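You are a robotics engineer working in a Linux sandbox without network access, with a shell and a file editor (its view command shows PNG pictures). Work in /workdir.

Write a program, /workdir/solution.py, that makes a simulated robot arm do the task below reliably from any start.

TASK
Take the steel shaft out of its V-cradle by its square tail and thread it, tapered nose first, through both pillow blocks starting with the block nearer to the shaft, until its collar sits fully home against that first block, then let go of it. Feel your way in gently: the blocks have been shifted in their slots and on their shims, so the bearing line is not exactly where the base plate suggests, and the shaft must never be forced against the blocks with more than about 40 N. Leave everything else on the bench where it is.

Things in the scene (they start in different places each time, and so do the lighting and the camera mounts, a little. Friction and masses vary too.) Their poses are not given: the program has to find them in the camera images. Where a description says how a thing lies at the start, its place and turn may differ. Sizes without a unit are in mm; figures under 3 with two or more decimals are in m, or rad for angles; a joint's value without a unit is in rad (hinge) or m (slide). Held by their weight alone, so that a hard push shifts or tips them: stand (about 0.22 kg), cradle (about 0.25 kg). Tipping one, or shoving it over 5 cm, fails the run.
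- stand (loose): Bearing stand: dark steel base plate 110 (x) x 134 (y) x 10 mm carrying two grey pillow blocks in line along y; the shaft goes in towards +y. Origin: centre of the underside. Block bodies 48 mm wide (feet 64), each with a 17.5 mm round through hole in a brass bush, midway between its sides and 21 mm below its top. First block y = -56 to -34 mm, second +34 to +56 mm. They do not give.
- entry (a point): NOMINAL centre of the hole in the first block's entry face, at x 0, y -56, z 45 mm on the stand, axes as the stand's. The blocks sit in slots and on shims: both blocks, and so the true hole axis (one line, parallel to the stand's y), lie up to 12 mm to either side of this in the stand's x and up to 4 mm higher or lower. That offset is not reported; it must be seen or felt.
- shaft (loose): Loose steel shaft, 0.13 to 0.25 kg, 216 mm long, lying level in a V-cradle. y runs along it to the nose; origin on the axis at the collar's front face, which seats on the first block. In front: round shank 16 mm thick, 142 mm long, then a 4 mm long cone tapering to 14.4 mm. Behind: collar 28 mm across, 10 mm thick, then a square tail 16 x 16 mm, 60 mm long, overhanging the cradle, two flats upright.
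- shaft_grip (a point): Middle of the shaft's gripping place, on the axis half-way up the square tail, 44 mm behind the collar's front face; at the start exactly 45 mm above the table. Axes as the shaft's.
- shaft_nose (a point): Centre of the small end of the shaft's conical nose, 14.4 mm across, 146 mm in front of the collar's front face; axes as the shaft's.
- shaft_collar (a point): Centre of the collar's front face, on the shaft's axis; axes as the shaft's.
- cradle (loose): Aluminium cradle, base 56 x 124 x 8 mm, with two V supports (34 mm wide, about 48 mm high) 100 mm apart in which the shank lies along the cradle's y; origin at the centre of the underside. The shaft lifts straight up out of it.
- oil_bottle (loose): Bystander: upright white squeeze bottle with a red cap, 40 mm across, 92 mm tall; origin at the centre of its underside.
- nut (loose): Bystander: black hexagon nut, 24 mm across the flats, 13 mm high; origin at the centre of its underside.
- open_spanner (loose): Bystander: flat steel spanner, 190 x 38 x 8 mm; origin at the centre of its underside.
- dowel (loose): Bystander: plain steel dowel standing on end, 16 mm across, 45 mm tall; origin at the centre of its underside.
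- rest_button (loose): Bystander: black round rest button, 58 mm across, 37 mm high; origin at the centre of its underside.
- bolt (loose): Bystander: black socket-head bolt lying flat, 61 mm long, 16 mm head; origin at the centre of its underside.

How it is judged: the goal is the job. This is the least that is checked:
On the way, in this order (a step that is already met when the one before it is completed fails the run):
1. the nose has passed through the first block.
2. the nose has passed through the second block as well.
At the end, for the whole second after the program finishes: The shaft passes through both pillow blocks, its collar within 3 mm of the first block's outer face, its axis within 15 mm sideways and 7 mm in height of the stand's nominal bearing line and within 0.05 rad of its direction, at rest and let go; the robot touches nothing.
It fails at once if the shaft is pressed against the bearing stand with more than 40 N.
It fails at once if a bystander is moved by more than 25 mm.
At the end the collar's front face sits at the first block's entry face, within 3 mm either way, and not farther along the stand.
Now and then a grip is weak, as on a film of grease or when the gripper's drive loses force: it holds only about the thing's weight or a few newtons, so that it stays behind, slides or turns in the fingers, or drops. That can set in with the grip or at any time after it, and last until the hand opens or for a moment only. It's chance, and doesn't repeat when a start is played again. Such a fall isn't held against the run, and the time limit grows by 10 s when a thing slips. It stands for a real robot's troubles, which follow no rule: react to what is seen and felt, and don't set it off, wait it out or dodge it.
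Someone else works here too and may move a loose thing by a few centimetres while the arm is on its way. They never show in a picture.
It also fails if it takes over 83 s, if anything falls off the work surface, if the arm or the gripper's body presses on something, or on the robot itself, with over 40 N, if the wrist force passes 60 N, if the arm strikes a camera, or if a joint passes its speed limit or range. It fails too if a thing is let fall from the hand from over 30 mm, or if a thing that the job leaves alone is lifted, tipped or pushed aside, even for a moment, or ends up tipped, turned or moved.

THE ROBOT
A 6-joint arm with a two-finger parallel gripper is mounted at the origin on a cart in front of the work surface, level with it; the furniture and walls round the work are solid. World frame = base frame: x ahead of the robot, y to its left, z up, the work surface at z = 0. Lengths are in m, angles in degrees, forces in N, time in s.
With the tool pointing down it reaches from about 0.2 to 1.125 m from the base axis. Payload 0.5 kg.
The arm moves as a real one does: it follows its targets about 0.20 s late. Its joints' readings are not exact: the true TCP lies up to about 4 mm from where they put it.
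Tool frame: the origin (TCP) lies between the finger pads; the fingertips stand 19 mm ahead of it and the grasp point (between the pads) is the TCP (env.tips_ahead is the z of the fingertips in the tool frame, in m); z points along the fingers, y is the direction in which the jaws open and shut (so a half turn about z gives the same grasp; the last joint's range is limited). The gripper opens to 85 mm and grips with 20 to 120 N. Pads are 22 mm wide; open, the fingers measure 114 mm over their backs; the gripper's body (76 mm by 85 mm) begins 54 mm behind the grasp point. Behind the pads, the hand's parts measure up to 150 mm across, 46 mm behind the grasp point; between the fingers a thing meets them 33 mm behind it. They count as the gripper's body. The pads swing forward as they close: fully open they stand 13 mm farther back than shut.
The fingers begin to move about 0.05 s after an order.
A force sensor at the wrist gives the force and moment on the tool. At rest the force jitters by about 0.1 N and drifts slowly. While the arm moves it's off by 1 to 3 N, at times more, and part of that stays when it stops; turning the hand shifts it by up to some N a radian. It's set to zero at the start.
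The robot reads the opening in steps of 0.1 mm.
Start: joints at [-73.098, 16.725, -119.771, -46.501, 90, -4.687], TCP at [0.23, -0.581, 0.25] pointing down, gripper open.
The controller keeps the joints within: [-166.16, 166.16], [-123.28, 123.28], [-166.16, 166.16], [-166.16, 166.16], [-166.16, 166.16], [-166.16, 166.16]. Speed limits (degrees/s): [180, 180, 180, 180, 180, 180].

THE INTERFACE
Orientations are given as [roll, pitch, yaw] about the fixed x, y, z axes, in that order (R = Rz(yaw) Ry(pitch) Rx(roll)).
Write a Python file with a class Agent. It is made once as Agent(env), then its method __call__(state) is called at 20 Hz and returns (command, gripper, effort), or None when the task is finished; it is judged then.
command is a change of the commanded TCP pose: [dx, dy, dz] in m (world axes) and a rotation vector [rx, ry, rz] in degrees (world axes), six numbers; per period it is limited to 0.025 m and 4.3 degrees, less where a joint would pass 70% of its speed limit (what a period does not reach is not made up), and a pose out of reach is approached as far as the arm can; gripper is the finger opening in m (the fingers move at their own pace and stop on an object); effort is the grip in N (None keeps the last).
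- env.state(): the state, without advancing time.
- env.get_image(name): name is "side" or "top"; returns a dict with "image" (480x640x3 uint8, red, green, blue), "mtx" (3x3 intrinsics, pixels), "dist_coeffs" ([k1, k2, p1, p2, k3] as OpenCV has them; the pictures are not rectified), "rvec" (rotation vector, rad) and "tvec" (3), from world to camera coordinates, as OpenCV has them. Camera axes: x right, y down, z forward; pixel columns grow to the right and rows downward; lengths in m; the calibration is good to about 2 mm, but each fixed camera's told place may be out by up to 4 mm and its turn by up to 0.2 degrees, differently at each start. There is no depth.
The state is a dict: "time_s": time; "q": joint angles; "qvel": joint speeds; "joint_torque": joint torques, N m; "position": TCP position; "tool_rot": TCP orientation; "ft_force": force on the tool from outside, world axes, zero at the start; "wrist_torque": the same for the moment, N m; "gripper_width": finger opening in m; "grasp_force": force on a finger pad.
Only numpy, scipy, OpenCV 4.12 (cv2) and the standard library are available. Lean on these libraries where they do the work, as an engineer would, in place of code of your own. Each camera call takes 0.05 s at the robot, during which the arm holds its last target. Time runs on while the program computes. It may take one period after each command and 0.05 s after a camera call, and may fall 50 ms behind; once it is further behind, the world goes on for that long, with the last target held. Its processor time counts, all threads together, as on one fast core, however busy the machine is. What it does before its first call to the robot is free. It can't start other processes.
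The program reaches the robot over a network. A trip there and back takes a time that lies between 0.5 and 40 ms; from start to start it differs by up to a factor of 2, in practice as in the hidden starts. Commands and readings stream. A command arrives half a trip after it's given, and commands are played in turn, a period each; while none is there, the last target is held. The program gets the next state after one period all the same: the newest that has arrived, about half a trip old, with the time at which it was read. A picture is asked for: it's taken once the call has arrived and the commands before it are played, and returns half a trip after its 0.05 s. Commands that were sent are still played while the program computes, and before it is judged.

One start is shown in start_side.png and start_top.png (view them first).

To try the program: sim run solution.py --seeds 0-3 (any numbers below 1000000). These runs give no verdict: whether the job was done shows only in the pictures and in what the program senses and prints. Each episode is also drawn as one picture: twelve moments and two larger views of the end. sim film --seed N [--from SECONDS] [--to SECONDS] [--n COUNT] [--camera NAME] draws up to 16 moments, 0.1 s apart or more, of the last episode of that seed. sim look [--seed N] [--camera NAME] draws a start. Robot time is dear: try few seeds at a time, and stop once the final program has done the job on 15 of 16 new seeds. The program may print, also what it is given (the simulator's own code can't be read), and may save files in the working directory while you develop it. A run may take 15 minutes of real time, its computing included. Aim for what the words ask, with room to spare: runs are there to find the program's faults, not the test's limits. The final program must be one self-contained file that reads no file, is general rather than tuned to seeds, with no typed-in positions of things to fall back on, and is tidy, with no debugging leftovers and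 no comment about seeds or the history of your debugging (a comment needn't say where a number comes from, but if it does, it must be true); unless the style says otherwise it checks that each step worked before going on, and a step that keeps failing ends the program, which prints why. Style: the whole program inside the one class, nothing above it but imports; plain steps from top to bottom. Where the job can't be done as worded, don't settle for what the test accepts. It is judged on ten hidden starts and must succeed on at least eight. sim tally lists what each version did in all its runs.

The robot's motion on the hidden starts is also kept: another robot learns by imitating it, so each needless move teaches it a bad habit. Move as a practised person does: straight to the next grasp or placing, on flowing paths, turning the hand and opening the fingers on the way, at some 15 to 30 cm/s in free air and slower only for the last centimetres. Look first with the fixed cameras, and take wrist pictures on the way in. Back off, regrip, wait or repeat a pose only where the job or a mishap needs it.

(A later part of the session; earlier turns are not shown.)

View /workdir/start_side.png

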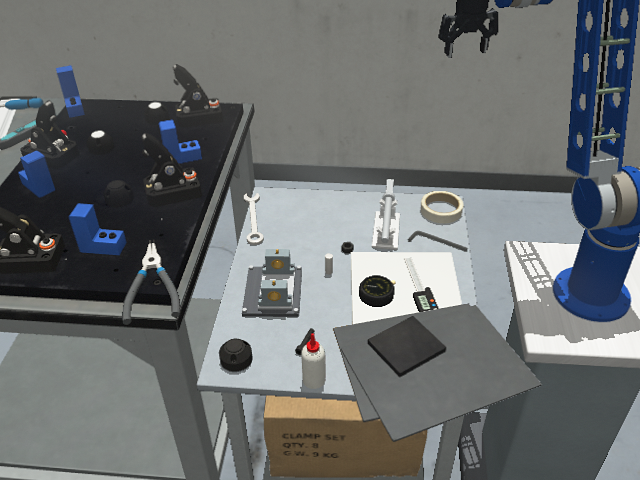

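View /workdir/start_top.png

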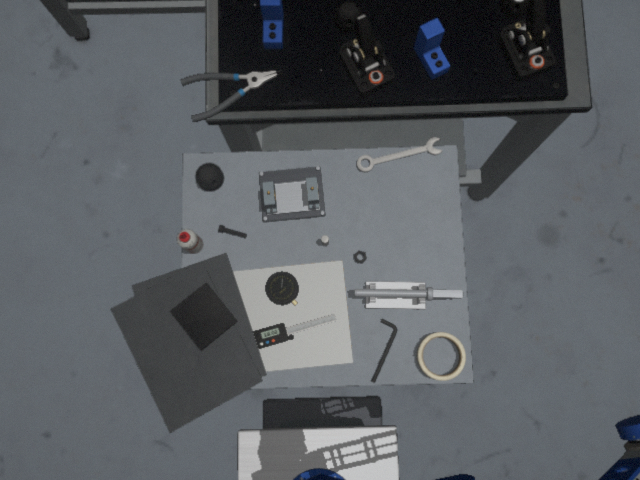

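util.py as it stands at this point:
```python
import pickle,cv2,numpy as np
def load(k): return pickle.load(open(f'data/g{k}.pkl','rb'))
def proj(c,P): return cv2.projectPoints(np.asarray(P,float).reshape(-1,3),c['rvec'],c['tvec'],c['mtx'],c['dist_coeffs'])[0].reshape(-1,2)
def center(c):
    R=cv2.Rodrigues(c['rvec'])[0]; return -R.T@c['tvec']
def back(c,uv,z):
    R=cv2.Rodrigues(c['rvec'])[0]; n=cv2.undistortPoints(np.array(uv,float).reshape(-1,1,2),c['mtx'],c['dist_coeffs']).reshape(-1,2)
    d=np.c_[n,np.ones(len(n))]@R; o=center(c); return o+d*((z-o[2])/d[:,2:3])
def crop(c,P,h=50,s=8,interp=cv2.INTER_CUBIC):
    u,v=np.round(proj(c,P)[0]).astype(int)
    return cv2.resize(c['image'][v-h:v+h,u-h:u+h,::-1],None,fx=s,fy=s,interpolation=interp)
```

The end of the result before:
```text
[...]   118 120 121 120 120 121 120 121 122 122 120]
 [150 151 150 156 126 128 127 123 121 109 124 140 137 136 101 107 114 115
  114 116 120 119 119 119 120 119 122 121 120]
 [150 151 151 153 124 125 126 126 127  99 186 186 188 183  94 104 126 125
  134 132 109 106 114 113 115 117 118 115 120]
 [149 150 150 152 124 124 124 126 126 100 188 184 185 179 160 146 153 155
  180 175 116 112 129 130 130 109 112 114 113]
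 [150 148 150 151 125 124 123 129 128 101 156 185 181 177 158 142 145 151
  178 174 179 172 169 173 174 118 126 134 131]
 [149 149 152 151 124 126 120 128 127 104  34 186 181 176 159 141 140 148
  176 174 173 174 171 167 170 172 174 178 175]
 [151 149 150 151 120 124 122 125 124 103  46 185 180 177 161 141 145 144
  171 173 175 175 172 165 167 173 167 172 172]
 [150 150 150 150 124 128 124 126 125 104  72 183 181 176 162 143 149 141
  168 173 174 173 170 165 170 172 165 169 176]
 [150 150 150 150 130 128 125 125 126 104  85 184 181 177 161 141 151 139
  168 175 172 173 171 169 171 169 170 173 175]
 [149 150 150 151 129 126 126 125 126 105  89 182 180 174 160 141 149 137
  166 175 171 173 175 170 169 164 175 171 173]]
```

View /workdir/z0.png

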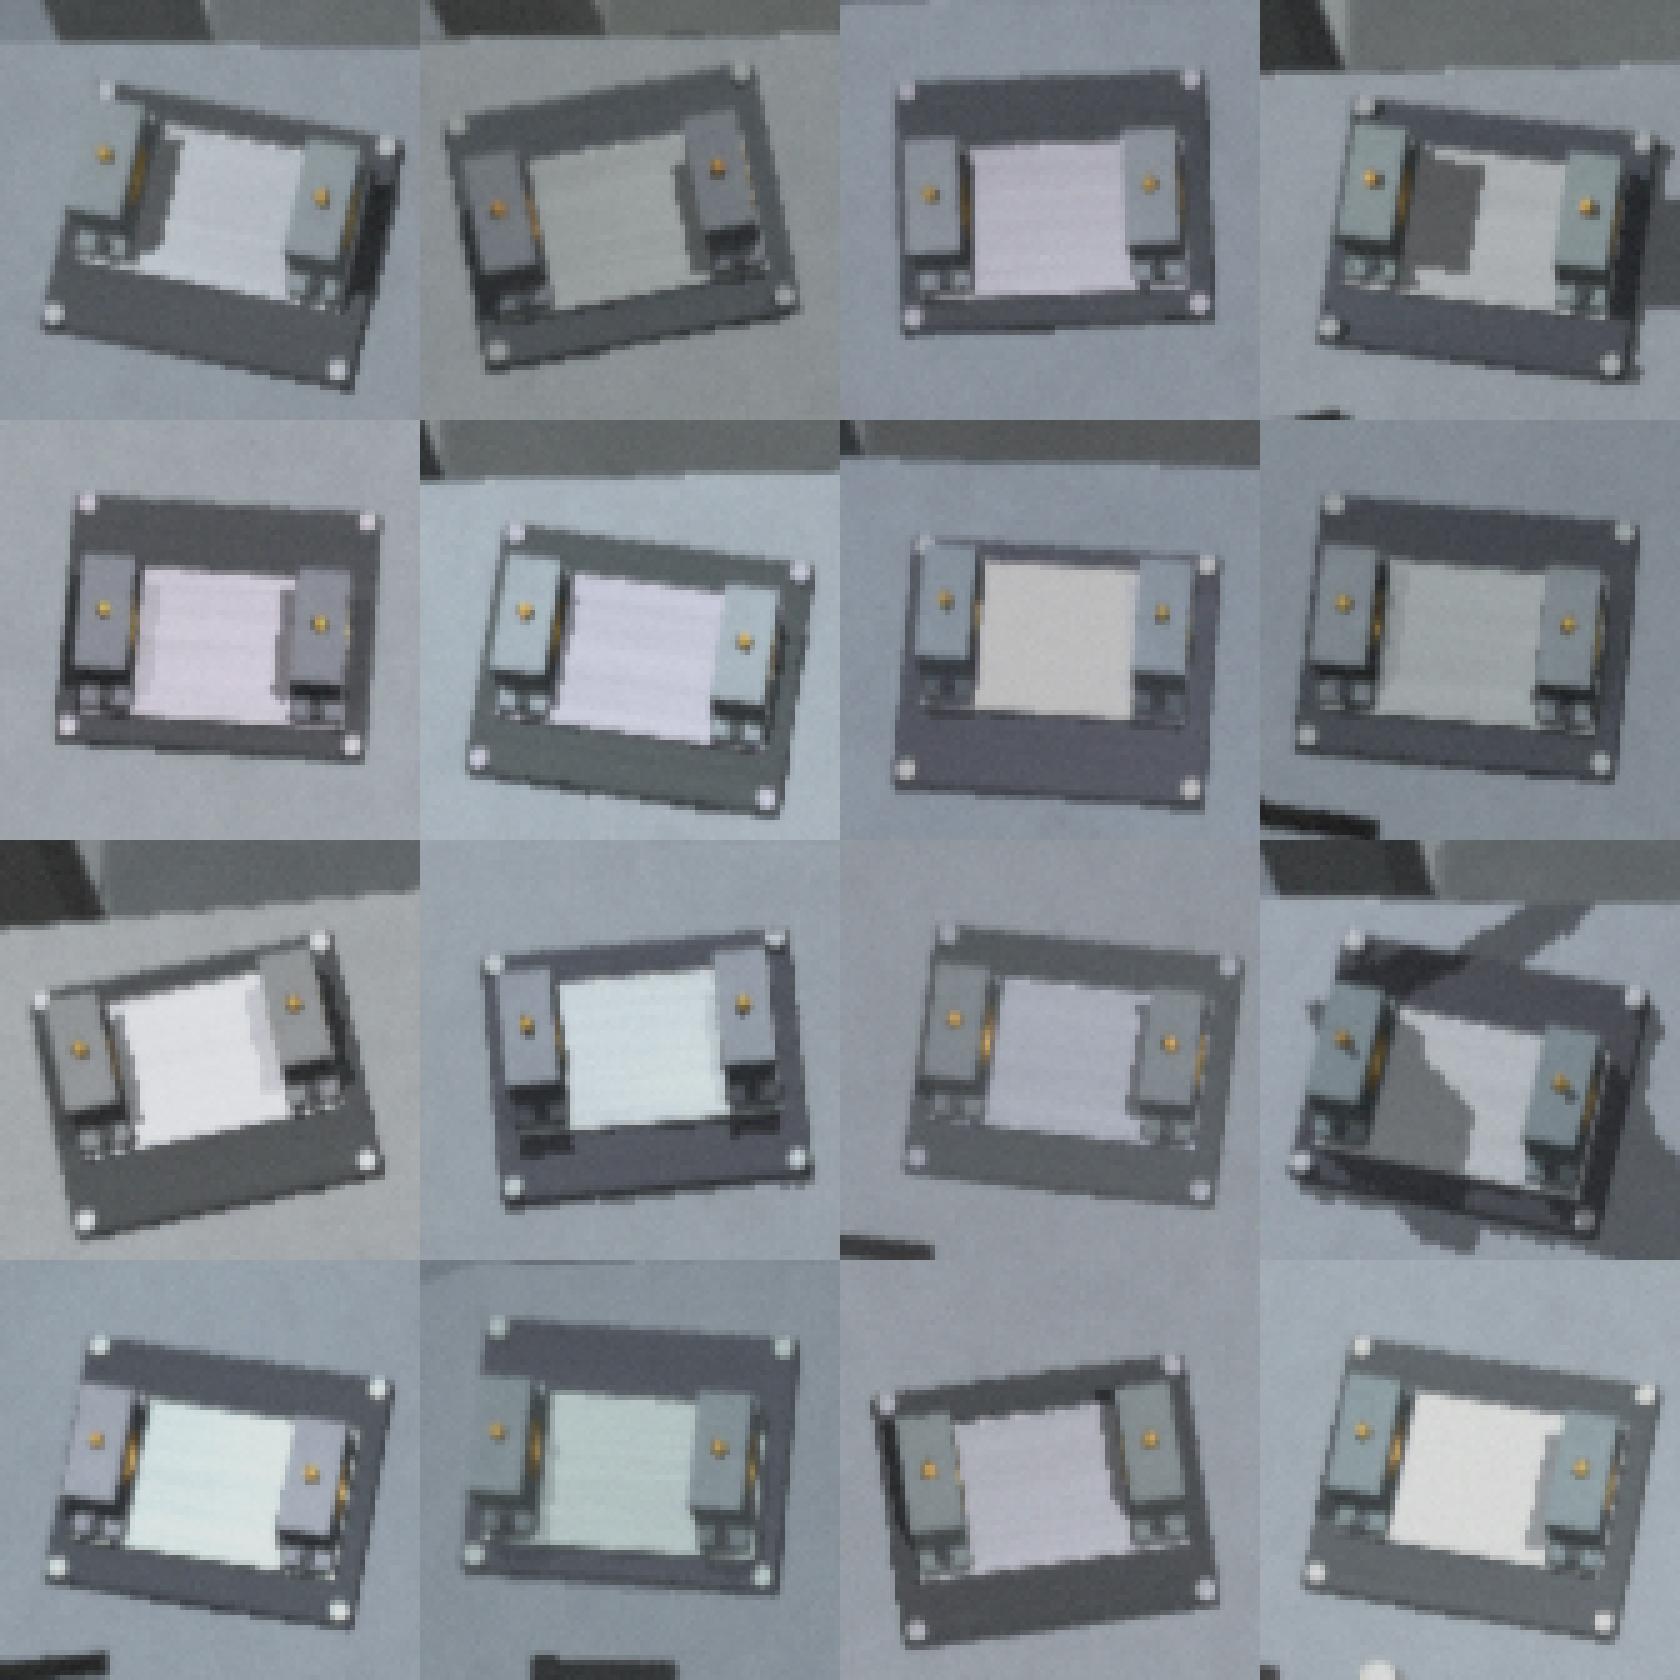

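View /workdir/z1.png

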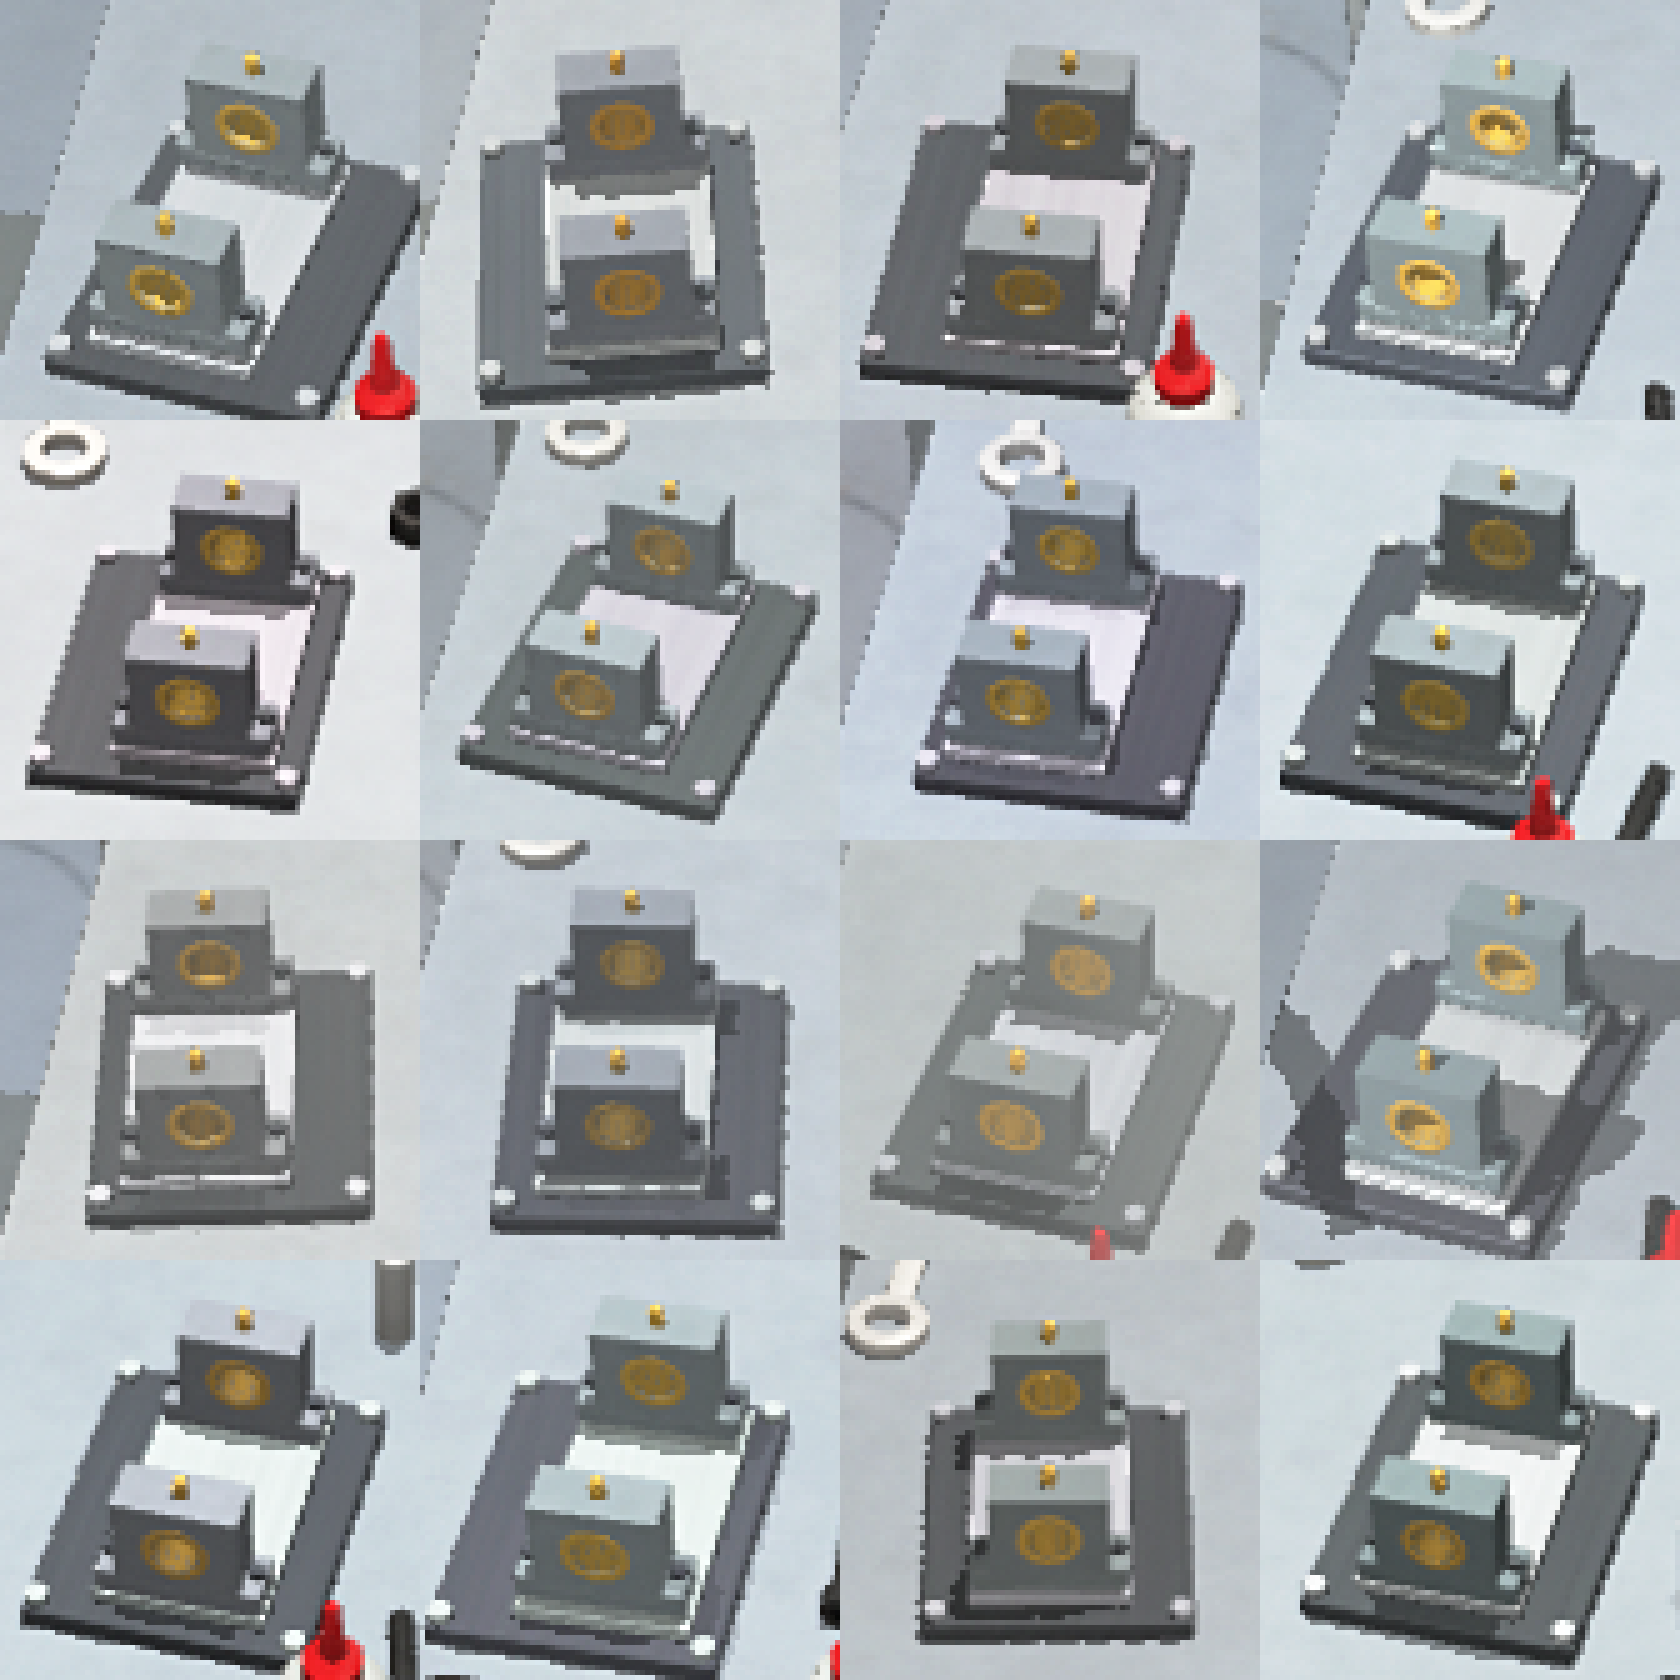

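```bash
cd /workdir; cat > vis.py <<'E'
import cv2, numpy as np
from scipy.spatial.transform import Rotation as Rot
class V:
    RING=0.0125; SHIMX=0.033; SHIMZ=-0.029
    ANY,LIGHT,BRASS=np.zeros(3),np.ones(3)/3**.5,np.array([.7,0,-.7])
    def view(s,c):
        c=dict(c); c['rgb']=c['image'].astype(np.float32); c['R']=cv2.Rodrigues(c['rvec'])[0]; c['eye']=-c['R'].T@c['tvec']; c['fix']=np.zeros(6); return c
    def project(s,c,P,fix=None):
        fix=c['fix'] if fix is None else fix
        q=(P-c['eye']-fix[:3])@c['R'].T; q=q+np.cross(fix[3:],q)
        n=q[...,:2]/q[...,2:]; r2=(n*n).sum(-1,keepdims=True); k=c['dist_coeffs']
        return n*(1+r2*(k[0]+r2*(k[1]+r2*k[4])))*np.diag(c['mtx'])[:2]+c['mtx'][:2,2]
    def unproject(s,c,uv,z):
        n=cv2.undistortPoints(np.array(uv,float).reshape(-1,1,2),c['mtx'],c['dist_coeffs'])[:,0]
        d=np.c_[n,np.ones(len(n))]@c['R']; return c['eye']+d*(z-c['eye'][2])/d[:,2:]
    def frame(s,yaw,pitch=0.):
        c,n,cp,sp=np.cos(yaw),np.sin(yaw),np.cos(pitch),np.sin(pitch)
        return np.array([[c,-n*cp,n*sp],[n,c*cp,-c*sp],[0,sp,cp]])
    def line(s,a,b,tint=None,tag='',inside=None,step=0.012,trim=0.003):
        a,b=np.array(a,float),np.array(b,float); L=np.linalg.norm(b-a); n=max(1,round(L/step))
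        p=a+np.linspace(trim,L-trim,n+1)[:,None]*(b-a)/L
        return [(p[i],p[i+1],a if inside is None else np.array(inside,float),s.ANY if tint is None else tint,tag) for i in range(n)]
    def arc(s,y,r,a0,a1,n,tint=None,tag=''):
        a=np.linspace(a0,a1,n+1); r=r/(1-(a[1]-a[0])**2/12); p=np.c_[r*np.cos(a),np.full(n+1,y),r*np.sin(a)]
        return [(p[i],p[i+1],np.array([0,y,0.]),s.ANY if tint is None else tint,tag) for i in range(n)]
    def hidden(s,P,eye,boxes):
        out=np.zeros(len(P),bool); d=eye-P
        for lo,hi in boxes:
            t0,t1=(np.array(lo)-P)/d,(np.array(hi)-P)/d
            near,far=np.minimum(t0,t1).max(1),np.maximum(t0,t1).min(1)
            out|=(near<far)&(far>0.002)
        return out
    def pack(s,E,eye,boxes):
        ends=np.array([e[:3] for e in E]); tint=np.array([e[3] for e in E]); tag=np.array([e[4] for e in E])
        k=~(s.hidden(ends[:,0],eye,boxes)|s.hidden(ends[:,1],eye,boxes))
        return ends[k],tint[k],tag[k]
    # stand params: bore centre x,y,z, yaw, side offset of plate
    def stand_edges(s,p,c):
        eye=(c['eye']-p[:3])@s.frame(p[3]); E=[]; B=[]
        for y0,y1 in ((-.056,-.034),(.034,.056)):
            for sx in (-1,1):
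                E+=s.line((sx*.024,y0,.021),(sx*.024,y1,.021),tag=f'btop_x{sx}',inside=(0,y0,.021))
            for y,sy in ((y0,-1),(y1,1)):
                E+=s.line((-.024,y,.021),(-.004,y,.021),tag=f'btop_y{sy}',inside=(0,y-sy*.01,.021))+s.line((.004,y,.021),(.024,y,.021),tag=f'btop_y{sy}',inside=(0,y-sy*.01,.021))
                if sy*eye[1]>0.4*np.linalg.norm(eye):
                    E+=s.arc(y,s.RING,0,2*np.pi,12,s.BRASS,'ring')
                    for sx in (-1,1): E+=s.line((sx*.024,y,.021),(sx*.024,y,-.012),tag=f'bvert{sx}',inside=(0,y,0))
            B.append(((-.024,y0,-.035),(.024,y1,.021)))
        for sx in (-1,1): E+=s.line((sx*s.SHIMX,-.03,s.SHIMZ),(sx*s.SHIMX,.03,s.SHIMZ),s.LIGHT,f'shim{sx}',(0,0,s.SHIMZ))
        ends,tint,tag=s.pack(E,eye,B)
        E=[]; off=np.array([p[4],0,-p[2]]); e=eye-off
        B=[(np.array(lo)-off-[.010,.004,0],np.array(hi)-off+[.010,.004,0]) for lo,hi in B]
        for sg in (-1,1):
            z=0 if sg*e[0]>.055 else .01
            E+=s.line((sg*.055,-.055,z),(sg*.055,.055,z),-s.LIGHT,f'plate_x{sg}_{z}',(0,0,z))
            z=0 if sg*e[1]>.067 else .01
            E+=s.line((-.043,sg*.067,z),(.043,sg*.067,z),-s.LIGHT,f'plate_y{sg}_{z}',(0,0,z))
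        e2,t2,g2=s.pack(E,e,B)
        plate=np.r_[np.zeros(len(ends)),np.ones(len(e2))][:,None,None]; ends=np.r_[ends,e2]
        return (lambda q:(ends+plate*np.array([q[4],0,-q[2]]))@s.frame(q[3]).T+q[:3]),np.r_[tint,t2],np.r_[tag,g2]
    # shaft params: collar x,y,z, yaw, pitch
    def shaft_edges(s,p,c,cradle=False,held=False):
        eye=(c['eye']-p[:3])@s.frame(p[3],p[4]); E=[]
        a=np.arctan2(eye[2],eye[0]); side=np.array([np.sin(a),0,-np.cos(a)]); Y=np.array([0,1.,0])
        for sg in (-1,1):
            E+=s.line(sg*.008*side+.002*Y,sg*.008*side+.142*Y,tag=f'shank{sg}',inside=.07*Y)
            E+=s.line(sg*.014*side-.010*Y,sg*.014*side,tag=f'collar{sg}',inside=-.005*Y,trim=.002)
            if not held: E+=s.line((sg*.008,-.012,.008),(sg*.008,-.07,.008),tag=f'tail{sg}',inside=(0,-.04,.008))
        if not held: E+=s.line((-.008,-.07,.008),(.008,-.07,.008),tag='end',inside=(0,0,.008))
        facing=(eye[1]-.146)/np.linalg.norm(eye)
        def arc(y,r,a0,a1,n,tag):
            return [(u,v,np.array([0,.07,0]),t,g) for u,v,_,t,g in s.arc(y,r,a+a0,a+a1,n,None,tag)]
        if facing<.4: E+=arc(.146,.0072,-1,1,2,'nose_up')
        else: E+=arc(.146,.0072,-1,1,2,'nose_up')+arc(.146,.0072,np.pi-1,np.pi+1,2,'nose_lo')
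        E+=arc(0,.014,-1.2,1.2,3,'col_front')+arc(-.01,.014,-1.2,1.2,3,'col_back')
        B=[]
        if cradle:
            y0,y1=s.CY-.062,s.CY+.062
            for sg in (-1,1):
                E+=s.line((sg*.028,y0,-.037),(sg*.028,y1,-.037),s.LIGHT,f'crx{sg}',(0,s.CY,-.037))
            for y in (y0,y1):
                for sg in (-1,1): E+=s.line((sg*.012,y,-.037),(sg*.028,y,-.037),s.LIGHT,f'cry{y>s.CY}',(0,s.CY,-.037),trim=.002)
        ends,tint,tag=s.pack(E,eye,B)
        return (lambda q:ends@s.frame(q[3],q[4]).T+q[:3]),tint,tag
    CY=0.066
    def measure(s,c,uv,tint,reach):
        a,b,inner=uv[:,0],uv[:,1],uv[:,2]; t=b-a; L=np.linalg.norm(t,axis=1); n=t[:,::-1]*[1,-1]/L[:,None]
        n*=np.where(((inner-a)*n).sum(1)<0,-1,1)[:,None]
        off=np.arange(-reach-1,reach+1.01,.25); al=np.linspace(.08,.92,6)
        g=(a[:,None,None]+al[None,:,None,None]*t[:,None,None]+off[None,None,:,None]*n[:,None,None]).astype(np.float32)
        pr=cv2.remap(c['rgb'],g.reshape(len(a),-1,2),None,cv2.INTER_CUBIC,borderMode=cv2.BORDER_REPLICATE).reshape(len(a),6,-1,3).mean(1)
        d=pr[:,4:]-pr[:,:-4]; off=off[2:-2]
        r=np.where(tint.any(1)[:,None],(d*tint[:,None]).sum(2),np.linalg.norm(d,axis=2))/3**.5
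        peak=(r[:,1:-1]>=r[:,:-2])&(r[:,1:-1]>r[:,2:])
        sc=peak*np.sqrt(np.maximum(r[:,1:-1],0))*np.exp(-.5*(off[1:-1]/reach*1.5)**2)
        j=sc.argmax(1)+1; i=np.arange(len(a)); l,m,h=r[i,j-1],r[i,j],r[i,j+1]
        o=off[j]+.125*(l-h)/np.minimum(l-2*m+h,-1e-6)
        m=np.maximum(m,0); w=(sc.max(1)>0)*m**2/(m**2+10**2)*np.minimum(L/5,1)
        return n,((a+b)/2*n).sum(1)+np.where(w>0,o,0),w
    def fit(s,views,parts,reaches=(3,2,1.5,1.2)):
        """parts: (edges, guess, sigma)"""
        x=np.concatenate([p[1] for p in parts]+[c['fix'] for c in views]); x0=x.copy(); k=5*len(parts); x0[k:]=0
        sig=np.concatenate([p[2] for p in parts]+[[.0025]*3+[.002]*3]*len(views))
        for reach in reaches:
            Js,rs,ws,tags=[],[],[],[]
            for v,c in enumerate(views):
                cam=slice(k+6*v,k+6*v+6)
                for i,part in enumerate(parts):
                    own=slice(5*i,5*i+5); place,tint,tag=part[0](x[own],c)
                    W=place(x[own]); n,t,w=s.measure(c,s.project(c,W,x[cam]),tint,reach)
                    mid=W[:,:2].mean(1); f=(s.project(c,mid,x[cam])*n).sum(1); J=np.zeros((len(n),len(x)))
                    for j,e in enumerate(np.eye(5)*1e-5): J[:,5*i+j]=((s.project(c,place(x[own]+e)[:,:2].mean(1),x[cam])*n).sum(1)-f)/1e-5
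                    for j,e in enumerate(np.eye(6)*1e-5): J[:,k+6*v+j]=((s.project(c,mid,x[cam]+e)*n).sum(1)-f)/1e-5
                    Js.append(J);rs.append(t-f);ws.append(w);tags+=[(v,g) for g in tag]
            J,r,w=np.vstack(Js),np.concatenate(rs),np.concatenate(ws); dx=np.zeros(len(x))
            for sc in (reach,reach/2,reach/3,reach/3):
                u=w/(1+((r-J@dx)/sc)**2)**2/.35**2
                H=J.T@(u[:,None]*J)+np.diag(sig**-2.); dx=np.linalg.solve(H,J.T@(u*r)+(x0-x)/sig**2)
            x=x+dx
        return x,r-J@dx,w,tags,np.linalg.inv(H)
    def find_stand(s,c):
        m=cv2.inRange(cv2.cvtColor(c['image'],cv2.COLOR_RGB2HSV),(14,70,40),(32,255,255))
        n,l,st,ce=cv2.connectedComponentsWithStats(m); k=(st[:,4]>40)&(st[:,4]<200); P=s.unproject(c,ce[k],.045)
        d=np.abs(np.linalg.norm(P[:,None]-P,axis=2)-.09); i,j=np.unravel_index(d.argmin(),d.shape)
        a,b=sorted((P[i],P[j]),key=lambda p:p[1]); u=(b-a)/np.linalg.norm(b-a)
        return np.r_[(a+b)/2-.011*u,np.arctan2(-u[0],u[1]),0]
    def field(s,c,lo,hi,z,res=.002):
        X,Y=np.meshgrid(np.arange(lo[0],hi[0],res),np.arange(lo[1],hi[1],res))
        g=cv2.remap(c['rgb'],s.project(c,np.dstack([X,Y,np.full_like(X,z)])).astype(np.float32),None,cv2.INTER_LINEAR,borderMode=cv2.BORDER_REPLICATE).mean(2)
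        gx,gy=cv2.Sobel(g,-1,1,0,scale=.25),cv2.Sobel(g,-1,0,1,scale=.25)
        return np.dstack([gx*gx-gy*gy,2*gx*gy])/(gx*gx+gy*gy+10**2)[...,None]
    def search(s,c,edges,p,radius,yaws,res=.002,half=.125):
        """best (score, pose) per yaw; template centred on the object's middle"""
        mid=p[:3]+s.frame(p[3],p[4])[:,1]*.038
        lo=mid[:2]-radius-half; F=s.field(c,lo,mid[:2]+radius+half,p[2]); out=[]; n=int(2*half/res)
        for yaw in yaws:
            q=np.r_[mid-s.frame(yaw,p[4])[:,1]*.038,yaw,p[4]]; W=edges(q,c)[0](q)[:,:2]
            W=(c['eye']+(W-c['eye'])*(p[2]-c['eye'][2])/(W[...,2:]-c['eye'][2]))[...,:2]
            t=W[:,1]-W[:,0]; a=2*np.arctan2(t[:,1],t[:,0])
            pts=np.rint((W[:,:1]+np.linspace(.1,.9,5)[:,None]*t[:,None]-mid[:2]+half)/res).astype(int).clip(0,n-1)
            T=np.zeros((n,n,2),np.float32); np.add.at(T,(pts[...,1],pts[...,0]),-np.c_[np.cos(a),np.sin(a)][:,None]/pts[...,0].size)
            _,sc,_,at=cv2.minMaxLoc(cv2.matchTemplate(F,T,cv2.TM_CCORR))
            q[:2]+=np.array(at)*res-radius; out.append((sc,q))
        return sorted(out,key=lambda o:-o[0])
def draw(s,c,parts,P,h=50,z=8):
    u,v=np.round(s.project(c,np.array(P))).astype(int)
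    im=cv2.resize(np.pad(c['image'],((h,h),(h,h),(0,0)))[v:v+2*h,u:u+2*h,::-1],None,fx=z,fy=z,interpolation=cv2.INTER_CUBIC)
    for e,p in parts:
        uv=(s.project(c,e(p,c)[0](p))-[u-h,v-h]+.5)*z-.5
        for a,b,_ in uv: cv2.line(im,tuple(np.rint(a*16).astype(int)),tuple(np.rint(b*16).astype(int)),(0,0,255),1,cv2.LINE_AA,4)
    return im
E
cat > t2.py <<'E'
from util import *
from vis import *
import time
cv2.setNumThreads(1)
s=V(); ims=[]
for k in range(16):
    d=load(k); top=s.view(d['top']); t=time.process_time()
    E=lambda p,c:s.shaft_edges(p,c,True)
    o=s.search(top,E,np.array([.55,-.038,.045,0,0]),np.array([.3,.4]),np.radians(np.arange(0,360,3)))
    far=[a for a in o if np.linalg.norm(a[1][:2]-o[0][1][:2])>.03]
    print(k,round(time.process_time()-t,2),round(o[0][0],2),np.round(o[0][1],3),round(far[0][0],2),np.round(far[0][1],3))
    ims.append(draw(s,top,[(E,o[0][1])],o[0][1][:3]+s.frame(o[0][1][3])[:,1]*.038,60,4)[100:-100])
cv2.imwrite('z.png',np.vstack([np.hstack(ims[i*4:i*4+4]) for i in range(4)]))
E
OMP_NUM_THREADS=1 python3 t2.py
```

View /workdir/z.png

```text
0 1.03 0.59 [ 0.464 -0.229  0.045  6.074  0.   ] 0.46 [ 0.8   -0.328  0.045  0.     0.   ]
1 1.02 0.54 [ 0.432 -0.27   0.045  0.052  0.   ] 0.46 [ 0.794 -0.022  0.045  0.     0.   ]
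2 1.03 0.57 [ 0.46  -0.253  0.045  0.209  0.   ] 0.46 [ 0.798 -0.062  0.045  0.     0.   ]
3 1.02 0.62 [ 0.522 -0.244  0.045  6.178  0.   ] 0.48 [0.802 0.08  0.045 3.142 0.   ]
4 1.02 0.6 [ 0.442 -0.25   0.045  0.     0.   ] 0.47 [0.796 0.058 0.045 3.142 0.   ]
5 1.03 0.57 [ 0.398 -0.271  0.045  6.021  0.   ] 0.47 [0.792 0.06  0.045 3.142 0.   ]
6 1.04 0.57 [ 0.422 -0.278  0.045  6.126  0.   ] 0.42 [ 0.788 -0.336  0.045  0.     0.   ]
7 1.02 0.53 [ 0.462 -0.3    0.045  0.105  0.   ] 0.45 [ 0.8   -0.028  0.045  0.     0.   ]
8 1.02 0.55 [ 0.406 -0.249  0.045  6.021  0.   ] 0.47 [0.798 0.078 0.045 3.142 0.   ]
9 1.0 0.64 [ 0.42  -0.232  0.045  5.969  0.   ] 0.48 [ 0.466 -0.092  0.045  2.827  0.   ]
10 1.02 0.61 [ 0.46  -0.282  0.045  6.231  0.   ] 0.47 [ 0.464 -0.148  0.045  3.142  0.   ]
11 1.05 0.56 [ 0.41  -0.304  0.045  6.126  0.   ] 0.49 [ 0.78  -0.428  0.045  0.     0.   ]
12 1.04 0.58 [ 0.474 -0.215  0.045  0.209  0.   ] 0.48 [0.798 0.074 0.045 3.142 0.   ]
13 1.03 0.54 [ 0.456 -0.302  0.045  0.105  0.   ] 0.43 [ 0.444 -0.158  0.045  3.194  0.   ]
14 1.02 0.6 [ 0.427 -0.284  0.045  5.812  0.   ] 0.47 [ 0.798 -0.346  0.045  3.142  0.   ]
15 1.03 0.5 [ 0.476 -0.291  0.045  0.367  0.   ] 0.45 [ 0.784 -0.294  0.045  3.142  0.   ]
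```

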